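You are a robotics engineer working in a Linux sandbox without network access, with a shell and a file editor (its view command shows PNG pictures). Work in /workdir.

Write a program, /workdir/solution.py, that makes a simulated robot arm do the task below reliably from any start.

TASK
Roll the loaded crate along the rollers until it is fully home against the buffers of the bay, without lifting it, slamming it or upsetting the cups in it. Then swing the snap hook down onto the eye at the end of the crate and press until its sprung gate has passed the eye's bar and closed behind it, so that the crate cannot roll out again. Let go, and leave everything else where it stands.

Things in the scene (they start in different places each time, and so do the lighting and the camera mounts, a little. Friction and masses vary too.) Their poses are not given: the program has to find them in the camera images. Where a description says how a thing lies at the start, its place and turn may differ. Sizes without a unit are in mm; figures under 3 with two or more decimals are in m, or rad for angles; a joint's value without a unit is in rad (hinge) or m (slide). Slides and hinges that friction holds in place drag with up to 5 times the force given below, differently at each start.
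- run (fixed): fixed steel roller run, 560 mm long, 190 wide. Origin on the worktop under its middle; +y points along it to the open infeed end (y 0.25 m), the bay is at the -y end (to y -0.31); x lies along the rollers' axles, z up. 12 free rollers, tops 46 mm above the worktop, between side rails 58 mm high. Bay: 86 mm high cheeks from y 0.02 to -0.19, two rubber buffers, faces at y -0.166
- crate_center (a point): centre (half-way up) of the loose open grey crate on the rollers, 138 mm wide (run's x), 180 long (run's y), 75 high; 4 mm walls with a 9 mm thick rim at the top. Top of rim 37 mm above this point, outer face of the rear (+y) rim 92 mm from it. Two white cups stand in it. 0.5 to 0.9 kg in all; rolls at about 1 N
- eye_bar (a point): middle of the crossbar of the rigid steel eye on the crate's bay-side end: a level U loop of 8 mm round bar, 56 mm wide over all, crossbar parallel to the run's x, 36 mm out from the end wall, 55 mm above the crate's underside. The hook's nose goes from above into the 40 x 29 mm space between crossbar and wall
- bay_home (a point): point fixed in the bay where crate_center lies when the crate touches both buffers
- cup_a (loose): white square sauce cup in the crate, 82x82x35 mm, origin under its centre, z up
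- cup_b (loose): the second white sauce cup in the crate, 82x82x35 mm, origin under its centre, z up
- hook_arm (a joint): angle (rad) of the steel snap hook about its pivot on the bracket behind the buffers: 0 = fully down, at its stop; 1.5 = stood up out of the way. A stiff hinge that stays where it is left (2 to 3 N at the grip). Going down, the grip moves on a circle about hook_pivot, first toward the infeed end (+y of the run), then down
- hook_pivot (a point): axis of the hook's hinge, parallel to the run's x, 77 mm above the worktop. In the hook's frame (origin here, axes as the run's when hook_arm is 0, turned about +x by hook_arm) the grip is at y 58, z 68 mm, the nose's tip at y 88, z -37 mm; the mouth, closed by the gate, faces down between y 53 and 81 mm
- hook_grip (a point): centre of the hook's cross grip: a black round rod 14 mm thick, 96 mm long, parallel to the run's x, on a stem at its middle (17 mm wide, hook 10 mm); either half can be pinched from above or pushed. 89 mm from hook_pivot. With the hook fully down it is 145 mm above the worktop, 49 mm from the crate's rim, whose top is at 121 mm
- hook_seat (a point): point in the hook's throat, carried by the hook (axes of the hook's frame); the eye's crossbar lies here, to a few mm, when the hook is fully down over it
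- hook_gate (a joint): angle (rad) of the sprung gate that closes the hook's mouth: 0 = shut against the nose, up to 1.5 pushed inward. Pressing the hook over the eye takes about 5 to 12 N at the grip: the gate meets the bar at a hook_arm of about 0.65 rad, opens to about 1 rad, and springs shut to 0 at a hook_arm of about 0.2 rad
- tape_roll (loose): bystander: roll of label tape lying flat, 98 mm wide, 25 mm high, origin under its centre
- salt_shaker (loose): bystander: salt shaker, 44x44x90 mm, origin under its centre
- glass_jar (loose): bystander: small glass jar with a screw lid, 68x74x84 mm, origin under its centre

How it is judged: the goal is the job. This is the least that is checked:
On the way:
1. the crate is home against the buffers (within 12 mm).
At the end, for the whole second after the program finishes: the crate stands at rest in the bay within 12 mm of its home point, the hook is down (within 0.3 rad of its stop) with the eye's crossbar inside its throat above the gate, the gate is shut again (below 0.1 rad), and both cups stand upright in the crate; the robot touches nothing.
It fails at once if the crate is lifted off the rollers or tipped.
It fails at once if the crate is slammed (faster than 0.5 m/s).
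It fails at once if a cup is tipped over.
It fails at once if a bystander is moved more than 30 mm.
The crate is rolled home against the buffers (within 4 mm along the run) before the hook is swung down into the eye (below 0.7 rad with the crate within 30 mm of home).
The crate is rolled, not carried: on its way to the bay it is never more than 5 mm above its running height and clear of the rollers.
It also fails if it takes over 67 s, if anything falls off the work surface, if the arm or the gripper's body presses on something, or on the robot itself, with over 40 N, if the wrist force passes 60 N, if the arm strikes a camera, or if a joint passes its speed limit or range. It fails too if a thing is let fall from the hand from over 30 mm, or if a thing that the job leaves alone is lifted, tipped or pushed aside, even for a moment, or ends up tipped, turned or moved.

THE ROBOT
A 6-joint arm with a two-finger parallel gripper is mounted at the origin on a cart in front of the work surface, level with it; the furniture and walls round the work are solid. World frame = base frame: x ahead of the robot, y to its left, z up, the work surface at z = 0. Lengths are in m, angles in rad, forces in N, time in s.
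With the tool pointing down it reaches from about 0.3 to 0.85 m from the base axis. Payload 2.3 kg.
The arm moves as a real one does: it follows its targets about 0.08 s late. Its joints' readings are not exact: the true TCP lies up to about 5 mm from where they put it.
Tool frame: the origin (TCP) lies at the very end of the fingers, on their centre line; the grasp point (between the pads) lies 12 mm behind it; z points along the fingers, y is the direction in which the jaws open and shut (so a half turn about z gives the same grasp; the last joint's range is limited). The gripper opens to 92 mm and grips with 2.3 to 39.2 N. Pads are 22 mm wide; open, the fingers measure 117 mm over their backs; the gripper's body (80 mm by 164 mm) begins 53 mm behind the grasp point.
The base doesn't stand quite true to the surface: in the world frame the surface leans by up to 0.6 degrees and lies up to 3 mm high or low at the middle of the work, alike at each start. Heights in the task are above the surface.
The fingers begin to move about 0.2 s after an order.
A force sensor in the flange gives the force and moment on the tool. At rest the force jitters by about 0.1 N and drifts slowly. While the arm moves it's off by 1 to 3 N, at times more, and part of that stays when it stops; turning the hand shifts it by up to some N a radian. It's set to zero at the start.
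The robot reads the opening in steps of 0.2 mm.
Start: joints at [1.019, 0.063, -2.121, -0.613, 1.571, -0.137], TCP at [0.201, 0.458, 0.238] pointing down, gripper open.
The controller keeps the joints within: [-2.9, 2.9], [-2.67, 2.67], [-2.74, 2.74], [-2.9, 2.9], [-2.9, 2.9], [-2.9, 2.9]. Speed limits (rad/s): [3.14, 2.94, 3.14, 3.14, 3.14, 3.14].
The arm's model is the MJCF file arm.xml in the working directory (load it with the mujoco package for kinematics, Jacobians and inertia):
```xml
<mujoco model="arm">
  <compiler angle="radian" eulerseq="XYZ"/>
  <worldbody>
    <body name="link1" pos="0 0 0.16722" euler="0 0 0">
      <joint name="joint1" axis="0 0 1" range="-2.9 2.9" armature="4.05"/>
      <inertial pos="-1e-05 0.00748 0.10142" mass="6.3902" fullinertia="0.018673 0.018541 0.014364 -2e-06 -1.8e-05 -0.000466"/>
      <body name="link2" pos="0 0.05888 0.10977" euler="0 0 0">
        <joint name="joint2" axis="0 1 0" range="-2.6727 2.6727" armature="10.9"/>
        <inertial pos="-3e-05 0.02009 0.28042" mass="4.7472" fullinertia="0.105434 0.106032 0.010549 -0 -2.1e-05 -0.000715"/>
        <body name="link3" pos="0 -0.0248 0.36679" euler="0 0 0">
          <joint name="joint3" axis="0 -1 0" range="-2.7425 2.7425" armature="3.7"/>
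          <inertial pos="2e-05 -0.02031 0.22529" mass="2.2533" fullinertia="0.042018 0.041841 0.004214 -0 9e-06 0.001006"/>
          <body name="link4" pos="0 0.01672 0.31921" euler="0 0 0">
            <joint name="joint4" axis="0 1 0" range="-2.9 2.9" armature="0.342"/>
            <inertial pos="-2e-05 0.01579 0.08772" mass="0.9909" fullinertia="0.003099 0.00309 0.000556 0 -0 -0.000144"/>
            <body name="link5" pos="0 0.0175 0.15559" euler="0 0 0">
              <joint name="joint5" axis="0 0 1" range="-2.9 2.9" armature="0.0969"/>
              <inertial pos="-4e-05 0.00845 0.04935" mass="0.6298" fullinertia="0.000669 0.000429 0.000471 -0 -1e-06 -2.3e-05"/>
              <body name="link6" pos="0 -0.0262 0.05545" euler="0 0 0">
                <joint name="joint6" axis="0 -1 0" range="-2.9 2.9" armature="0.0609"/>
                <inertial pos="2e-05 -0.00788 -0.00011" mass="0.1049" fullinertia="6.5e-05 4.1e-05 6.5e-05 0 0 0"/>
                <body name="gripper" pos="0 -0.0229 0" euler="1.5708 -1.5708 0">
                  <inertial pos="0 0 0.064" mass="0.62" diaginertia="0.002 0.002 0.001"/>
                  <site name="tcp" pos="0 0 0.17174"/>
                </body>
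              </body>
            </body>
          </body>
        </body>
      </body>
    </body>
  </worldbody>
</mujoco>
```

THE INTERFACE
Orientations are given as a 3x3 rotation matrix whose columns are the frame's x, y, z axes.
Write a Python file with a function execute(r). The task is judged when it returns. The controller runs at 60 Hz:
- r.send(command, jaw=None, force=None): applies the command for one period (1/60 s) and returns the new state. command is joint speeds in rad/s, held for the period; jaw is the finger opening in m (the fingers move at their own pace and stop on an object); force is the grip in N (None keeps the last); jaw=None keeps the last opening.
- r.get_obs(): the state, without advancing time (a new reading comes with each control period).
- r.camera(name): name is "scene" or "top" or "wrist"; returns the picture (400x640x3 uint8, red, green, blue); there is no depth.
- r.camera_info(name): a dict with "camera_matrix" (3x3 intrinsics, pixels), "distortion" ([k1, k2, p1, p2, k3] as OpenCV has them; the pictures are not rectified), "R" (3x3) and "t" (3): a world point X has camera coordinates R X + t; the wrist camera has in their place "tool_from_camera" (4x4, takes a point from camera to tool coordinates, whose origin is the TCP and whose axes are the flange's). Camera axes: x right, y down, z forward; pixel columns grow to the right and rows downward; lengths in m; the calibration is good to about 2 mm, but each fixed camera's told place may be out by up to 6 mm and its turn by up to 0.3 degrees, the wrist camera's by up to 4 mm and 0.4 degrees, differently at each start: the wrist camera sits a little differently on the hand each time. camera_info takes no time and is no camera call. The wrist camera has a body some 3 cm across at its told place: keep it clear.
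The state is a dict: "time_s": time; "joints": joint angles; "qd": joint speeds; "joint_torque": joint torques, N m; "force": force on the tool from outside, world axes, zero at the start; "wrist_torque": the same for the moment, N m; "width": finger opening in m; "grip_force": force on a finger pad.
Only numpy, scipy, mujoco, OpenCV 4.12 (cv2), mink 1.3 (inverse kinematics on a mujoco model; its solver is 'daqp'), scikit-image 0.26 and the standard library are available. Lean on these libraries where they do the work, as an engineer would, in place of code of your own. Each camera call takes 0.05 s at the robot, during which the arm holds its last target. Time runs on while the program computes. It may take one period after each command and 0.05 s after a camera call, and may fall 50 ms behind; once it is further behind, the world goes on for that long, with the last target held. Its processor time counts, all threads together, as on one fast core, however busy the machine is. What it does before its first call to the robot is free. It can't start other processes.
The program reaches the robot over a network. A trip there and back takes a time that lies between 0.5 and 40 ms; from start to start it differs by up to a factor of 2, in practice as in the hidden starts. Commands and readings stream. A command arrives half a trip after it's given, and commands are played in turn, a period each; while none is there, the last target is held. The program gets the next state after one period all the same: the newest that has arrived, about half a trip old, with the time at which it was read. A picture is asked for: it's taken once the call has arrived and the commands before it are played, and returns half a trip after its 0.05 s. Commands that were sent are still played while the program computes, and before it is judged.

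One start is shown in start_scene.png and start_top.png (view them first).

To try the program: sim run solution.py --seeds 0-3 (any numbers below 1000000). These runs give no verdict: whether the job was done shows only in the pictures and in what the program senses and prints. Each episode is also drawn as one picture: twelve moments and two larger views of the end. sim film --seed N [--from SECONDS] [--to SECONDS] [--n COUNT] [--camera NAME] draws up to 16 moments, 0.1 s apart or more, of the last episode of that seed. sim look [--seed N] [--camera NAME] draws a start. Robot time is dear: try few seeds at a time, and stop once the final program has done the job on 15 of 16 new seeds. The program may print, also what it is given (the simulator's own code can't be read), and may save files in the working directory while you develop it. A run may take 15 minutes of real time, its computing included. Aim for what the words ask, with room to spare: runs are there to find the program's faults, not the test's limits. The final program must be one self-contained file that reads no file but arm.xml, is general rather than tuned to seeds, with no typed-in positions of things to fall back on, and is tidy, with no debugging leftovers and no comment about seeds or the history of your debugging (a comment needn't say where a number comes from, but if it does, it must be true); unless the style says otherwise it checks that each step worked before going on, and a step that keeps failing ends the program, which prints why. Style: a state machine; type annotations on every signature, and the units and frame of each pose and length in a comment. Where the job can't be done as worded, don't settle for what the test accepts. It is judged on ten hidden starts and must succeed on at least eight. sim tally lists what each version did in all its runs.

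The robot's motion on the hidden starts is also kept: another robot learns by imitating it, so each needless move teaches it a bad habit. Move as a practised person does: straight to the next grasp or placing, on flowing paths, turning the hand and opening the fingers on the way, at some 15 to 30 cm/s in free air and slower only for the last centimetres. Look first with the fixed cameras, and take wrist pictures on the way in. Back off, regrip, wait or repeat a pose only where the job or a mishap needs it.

View /workdir/start_scene.png

View /workdir/start_top.png

```bash
cd /workdir; ls -la; cat arm.xml; sim --help; nproc; python -V
```

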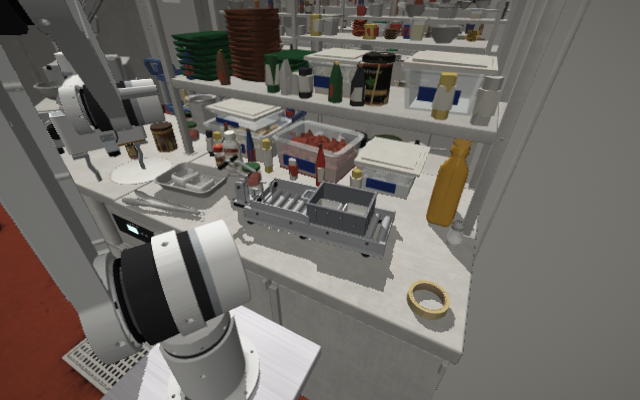

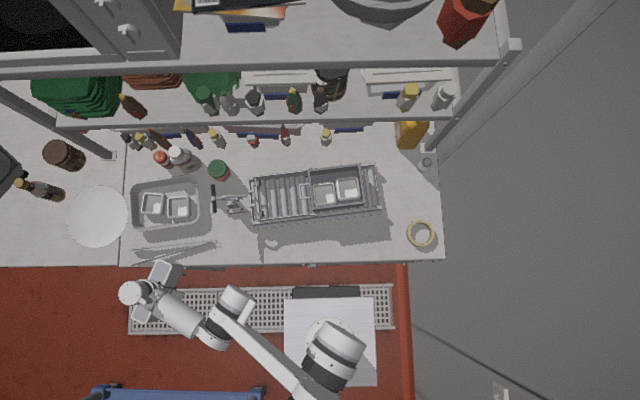

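```text
total 760
drwxr-xr-x  3 agent agent   4096 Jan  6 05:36 .
drwxr-xr-x 23 root  root    4096 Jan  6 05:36 ..
-rw-r--r--  1 agent agent   2093 Jan  1  1970 arm.xml
drwxr-xr-x  2 agent agent   4096 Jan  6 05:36 pics
-rw-r--r--  1 agent agent 320993 Jan  1  1970 start_scene.png
-rw-r--r--  1 agent agent 436374 Jan  1  1970 start_top.png
<mujoco model="arm">
  <compiler angle="radian" eulerseq="XYZ"/>
  <worldbody>
    <body name="link1" pos="0 0 0.16722" euler="0 0 0">
      <joint name="joint1" axis="0 0 1" range="-2.9 2.9" armature="4.05"/>
      <inertial pos="-1e-05 0.00748 0.10142" mass="6.3902" fullinertia="0.018673 0.018541 0.014364 -2e-06 -1.8e-05 -0.000466"/>
      <body name="link2" pos="0 0.05888 0.10977" euler="0 0 0">
        <joint name="joint2" axis="0 1 0" range="-2.6727 2.6727" armature="10.9"/>
        <inertial pos="-3e-05 0.02009 0.28042" mass="4.7472" fullinertia="0.105434 0.106032 0.010549 -0 -2.1e-05 -0.000715"/>
        <body name="link3" pos="0 -0.0248 0.36679" euler="0 0 0">
          <joint name="joint3" axis="0 -1 0" range="-2.7425 2.7425" armature="3.7"/>
          <inertial pos="2e-05 -0.02031 0.22529" mass="2.2533" fullinertia="0.042018 0.041841 0.004214 -0 9e-06 0.001006"/>
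          <body name="link4" pos="0 0.01672 0.31921" euler="0 0 0">
            <joint name="joint4" axis="0 1 0" range="-2.9 2.9" armature="0.342"/>
            <inertial pos="-2e-05 0.01579 0.08772" mass="0.9909" fullinertia="0.003099 0.00309 0.000556 0 -0 -0.000144"/>
            <body name="link5" pos="0 0.0175 0.15559" euler="0 0 0">
              <joint name="joint5" axis="0 0 1" range="-2.9 2.9" armature="0.0969"/>
              <inertial pos="-4e-05 0.00845 0.04935" mass="0.6298" fullinertia="0.000669 0.000429 0.000471 -0 -1e-06 -2.3e-05"/>
              <body name="link6" pos="0 -0.0262 0.05545" euler="0 0 0">
                <joint name="joint6" axis="0 -1 0" range="-2.9 2.9" armature="0.0609"/>
                <inertial pos="2e-05 -0.00788 -0.00011" mass="0.1049" fullinertia="6.5e-05 4.1e-05 6.5e-05 0 0 0"/>
                <body name="gripper" pos="0 -0.0229 0" euler="1.5708 -1.5708 0">
                  <inertial pos="0 0 0.064" mass="0.62" diaginertia="0.002 0.002 0.001"/>
                  <site name="tcp" pos="0 0 0.17174"/>
                </body>
              </body>
            </body>
          </body>
        </body>
      </body>
    </body>
  </worldbody>
</mujoco>usage: sim [-h] {run,look,film,tally} ...

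positional arguments:
  {run,look,film,tally}

options:
  -h, --help            show this help message and exit
4
Python 3.13.15
```

```bash
cd /workdir; for c in run look film tally; do sim $c --help; done; ls pics; for s in 0 1 2 3 4 5; do sim look --seed $s; done; ls pics; pip list 2>/dev/null
```

```text
usage: sim run [-h] [--seeds SEEDS] [--film] program

positional arguments:
  program

options:
  -h, --help     show this help message and exit
  --seeds SEEDS
  --film
usage: sim look [-h] [--seed SEED] [--camera CAMERA]

options:
  -h, --help       show this help message and exit
  --seed SEED
  --camera CAMERA
usage: sim film [-h] [--seed SEED] [--from START] [--to STOP] [--n N]
                [--camera CAMERA]

options:
  -h, --help       show this help message and exit
  --seed SEED
  --from START
  --to STOP
  --n N
  --camera CAMERA
usage: sim tally [-h] [program]

positional arguments:
  program

options:
  -h, --help  show this help message and exit
picture: /workdir/pics/look_1.png
picture: /workdir/pics/look_2.png
picture: /workdir/pics/look_3.png
picture: /workdir/pics/look_4.png
picture: /workdir/pics/look_5.png
picture: /workdir/pics/look_6.png
look_1.png
look_2.png
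look_3.png
look_4.png
look_5.png
look_6.png
```

```bash
cd /workdir; python -c "
import cv2
for i in range(1,7): print(cv2.imread(f'pics/look_{i}.png').shape)"; sim look --seed 0 --camera top; sim look --seed 0 --camera wrist
```

View /workdir/pics/look_1.png

```text
(400, 640, 3)
(400, 640, 3)
(400, 640, 3)
(400, 640, 3)
(400, 640, 3)
(400, 640, 3)
picture: /workdir/pics/look_7.png
picture: /workdir/pics/look_8.png
```

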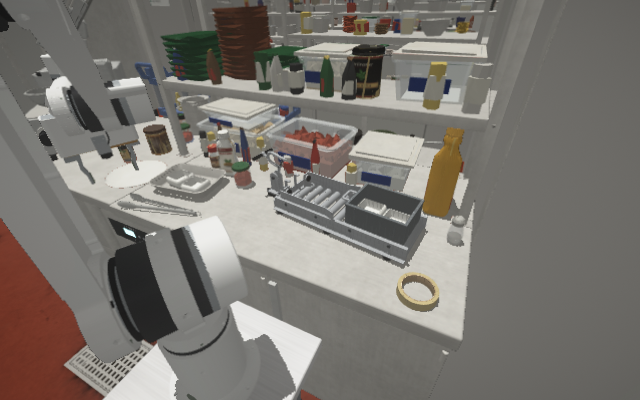

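```bash
cd /workdir; mkdir -p looks; for s in $(seq 0 15); do for c in top scene; do f=$(sim look --seed $s --camera $c | awk '{print $2}'); mv $f looks/${c}_$s.png; done; done
python -c "
import cv2,numpy as np
ims=[cv2.resize(cv2.imread(f'looks/top_{i}.png')[110:280,170:470],None,fx=1.6,fy=1.6,interpolation=cv2.INTER_CUBIC) for i in range(16)]
cv2.imwrite('m.png',np.vstack([np.hstack(ims[i*4:i*4+4]) for i in range(4)]))"
```

View /workdir/m.png

View /workdir/pics/look_8.png

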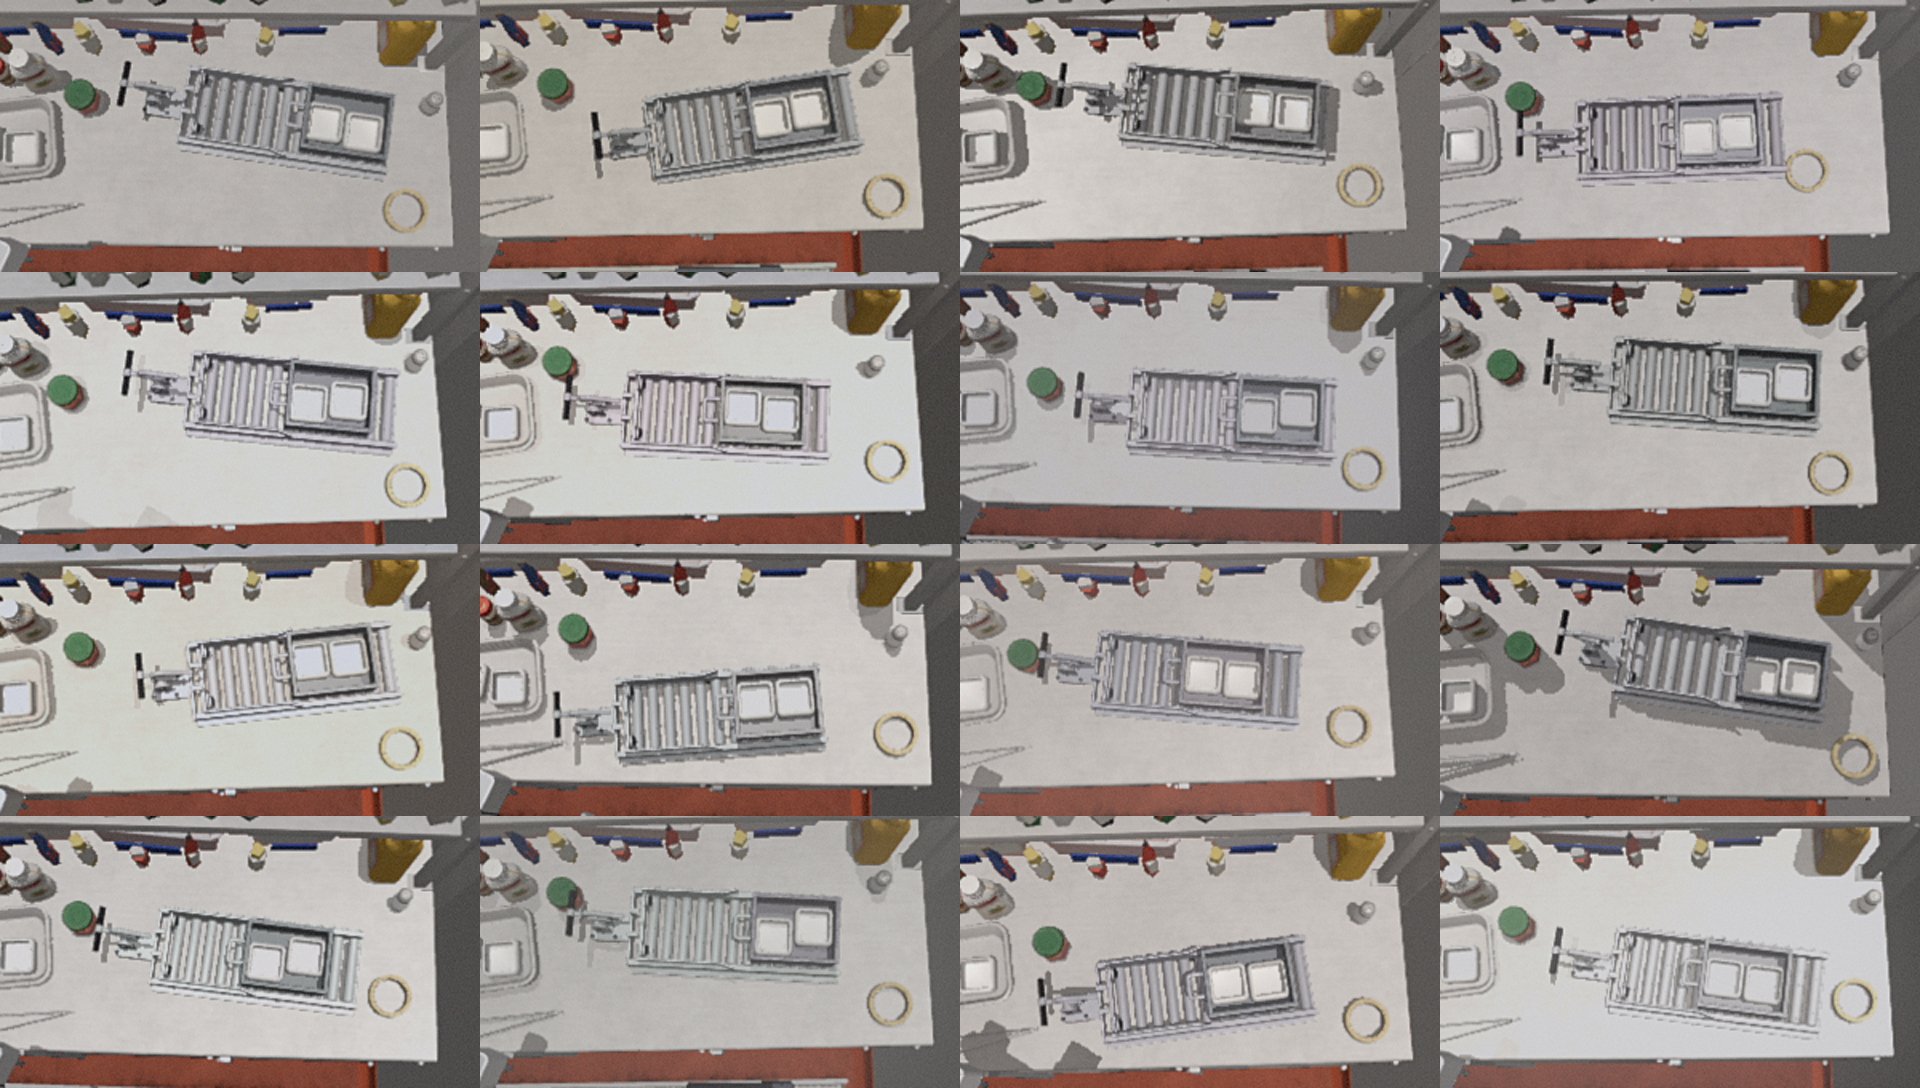

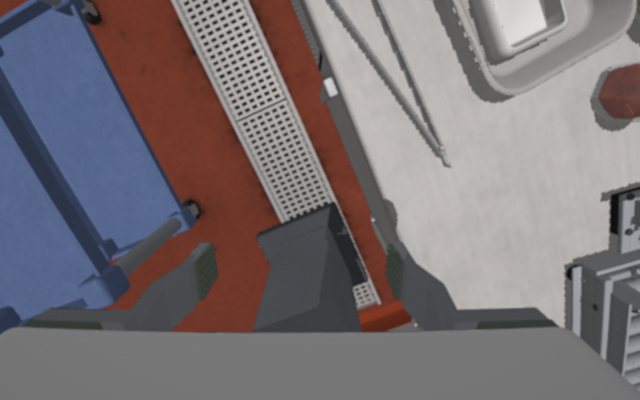

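```bash
cd /workdir; mkdir -p data; cat > cap.py <<'E'
import numpy as np, pickle, os, time
def execute(r):
    d={'obs':r.get_obs()}
    for c in ('top','scene','wrist'):
        d[c]=r.camera(c); d[c+'_info']=r.camera_info(c)
    n=len([f for f in os.listdir('data') if f.startswith('s')])
    pickle.dump(d,open(f'data/s{n}.pkl','wb'))
    if n==0:
        print(d['obs']); 
        for c in ('top','scene','wrist'): print(c,d[c+'_info'])
E
sim run cap.py --seeds 0; ls data
```

```text
seed 0: ran (1.45 s)
  peaks (forces smoothed over 0.04 s; joint_speed as a share of its limit): {'wrist_N': 0.02, 'joint_speed': 0.0}
  printed:
    {'time_s': 0.0, 'joints': array([ 1.01900076,  0.06391845, -2.12079092, -0.61256364,  1.57080307,
           -0.1370076 ]), 'qd': array([ 0.00137835, -0.00083549, -0.00238549, -0.00141935, -0.00257233,
           -0.00027853]), 'joint_torque': array([-7.00752139e-02, -1.55571017e+01,  1.57567723e+01, -3.72524483e+00,
           -1.25967500e-02,  1.31269302e-02]), 'force': array([0., 0., 0.]), 'wrist_torque': array([-5.53133737e-05, -7.78276840e-04,  4.70787754e-04]), 'grip_force': 0.0, 'width': 0.091715}
    top {'camera_matrix': array([[394.4626182 ,   0.        , 322.33017763],
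           [  0.        , 394.4626182 , 196.22644383],
           [  0.        ,   0.        ,   1.        ]]), 'distortion': array([-0.05054755,  0.        ,  0.        ,  0.        ,  0.        ]), 'R': array([[ 2.60130101e-03, -9.99996457e-01,  5.64978007e-04],
           [-9.84906423e-01, -2.65982667e-03, -1.73067220e-01],
           [ 1.73068109e-01, -1.06250535e-04, -9.84909853e-01]]), 't': array([0.03665954, 0.51066545, 1.34400229])}
    scene {'camera_matrix': array([[292.93162563,   0.        , 316.35018856],
           [  0.        , 292.93162563, 199.17645223],
           [  0.        ,   0.        ,   1.        ]]), 'distortion': array([0.01132369, 0.        , 0.        , 0.        , 0.        ]), 'R': array([[ 0.43831041, -0.89826886, -0.03157605],
           [-0.52572995, -0.22771916, -0.81960479],
           [ 0.72903498,  0.37584178, -0.57205852]]), 't': array([-0.1970614 ,  0.34350114,  0.58889538])}
    wrist {'camera_matrix': array([[305.4596458 ,   0.        , 317.99958555],
           [  0.        , 305.4596458 , 198.71295436],
           [  0.        ,   0.        ,   1.        ]]), 'distortion': array([-0.05073676,  0.        ,  0.        ,  0.        ,  0.        ]), 'tool_from_camera': array([[-5.68436680e-04, -9.59873705e-01, -2.80432074e-01,
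             7.70788437e-02],
           [ 9.99999810e-01, -6.12271321e-04,  6.87031588e-05,
             1.08022139e-02],
           [-2.37646872e-04, -2.80431982e-01,  9.59873870e-01,
            -1.51514933e-01],
           [ 0.00000000e+00,  0.00000000e+00,  0.00000000e+00,
             1.00000000e+00]])}
1 run
s0.pkl
```

```bash
cd /workdir; cat > dev.py <<'E'
import numpy as np, cv2, pickle
def proj(info,X):
    X=np.asarray(X,float).reshape(-1,3)
    return cv2.projectPoints(X,cv2.Rodrigues(info['R'])[0],info['t'],info['camera_matrix'],info['distortion'])[0].reshape(-1,2)
def ray(info,uv):
    n=cv2.undistortPoints(np.array(uv,float).reshape(-1,1,2),info['camera_matrix'],info['distortion']).reshape(-1,2)
    d=np.c_[n,np.ones(len(n))]@info['R']; return -info['R'].T@info['t'],d/np.linalg.norm(d,axis=1,keepdims=True)
def onz(info,uv,z):
    c,d=ray(info,uv); return c+d*((z-c[2])/d[:,2])[:,None]
def tri(pairs):
    A=np.zeros((3,3));b=np.zeros(3)
    for i,uv in pairs:
        c,d=ray(i,uv);P=np.eye(3)-np.outer(d[0],d[0]);A+=P;b+=P@c
    return np.linalg.solve(A,b)
E
python -c "
from dev import *
d=pickle.load(open('data/s0.pkl','rb'))
t=d['top'][...,::-1];s=d['scene'][...,::-1]
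print(np.abs(t.astype(int)-cv2.imread('looks/top_0.png')).mean())
cv2.imwrite('a.png',cv2.resize(t[40:280,100:540],None,fx=4,fy=4,interpolation=cv2.INTER_CUBIC))
cv2.imwrite('b.png',cv2.resize(s[40:320,120:540],None,fx=4,fy=4,interpolation=cv2.INTER_CUBIC))
for c in ('top','scene'): print(ray(d[c+'_info'],[0,0])[0])
import mujoco
m=mujoco.MjModel.from_xml_path('arm.xml');D=mujoco.MjData(m);D.qpos[:]=d['obs']['joints'];mujoco.mj_forward(m,D);print(D.site_xmat.reshape(3,3),D.xpos)
"
```

View /workdir/a.png

View /workdir/b.png

```text
0.0
[0.27025839 0.03816049 1.41207984]
[-0.16236243 -0.32012382  0.61219538]
[[ 4.02998772e-01  9.15200238e-01 -7.16485803e-04]
 [ 9.15199544e-01 -4.02999362e-01 -1.14412164e-03]
 [-1.33584372e-03 -1.94647863e-04 -9.99999089e-01]] [[ 0.          0.          0.        ]
 [ 0.          0.          0.16722   ]
 [-0.0501413   0.03086591  0.27699   ]
 [-0.01674028  0.03781683  0.64303098]
 [ 0.10580116  0.26877915  0.45914355]
 [ 0.1724613   0.41045088  0.4589336 ]
 [ 0.20151043  0.45764119  0.4326588 ]
 [ 0.2014941   0.45761495  0.40975882]]
```

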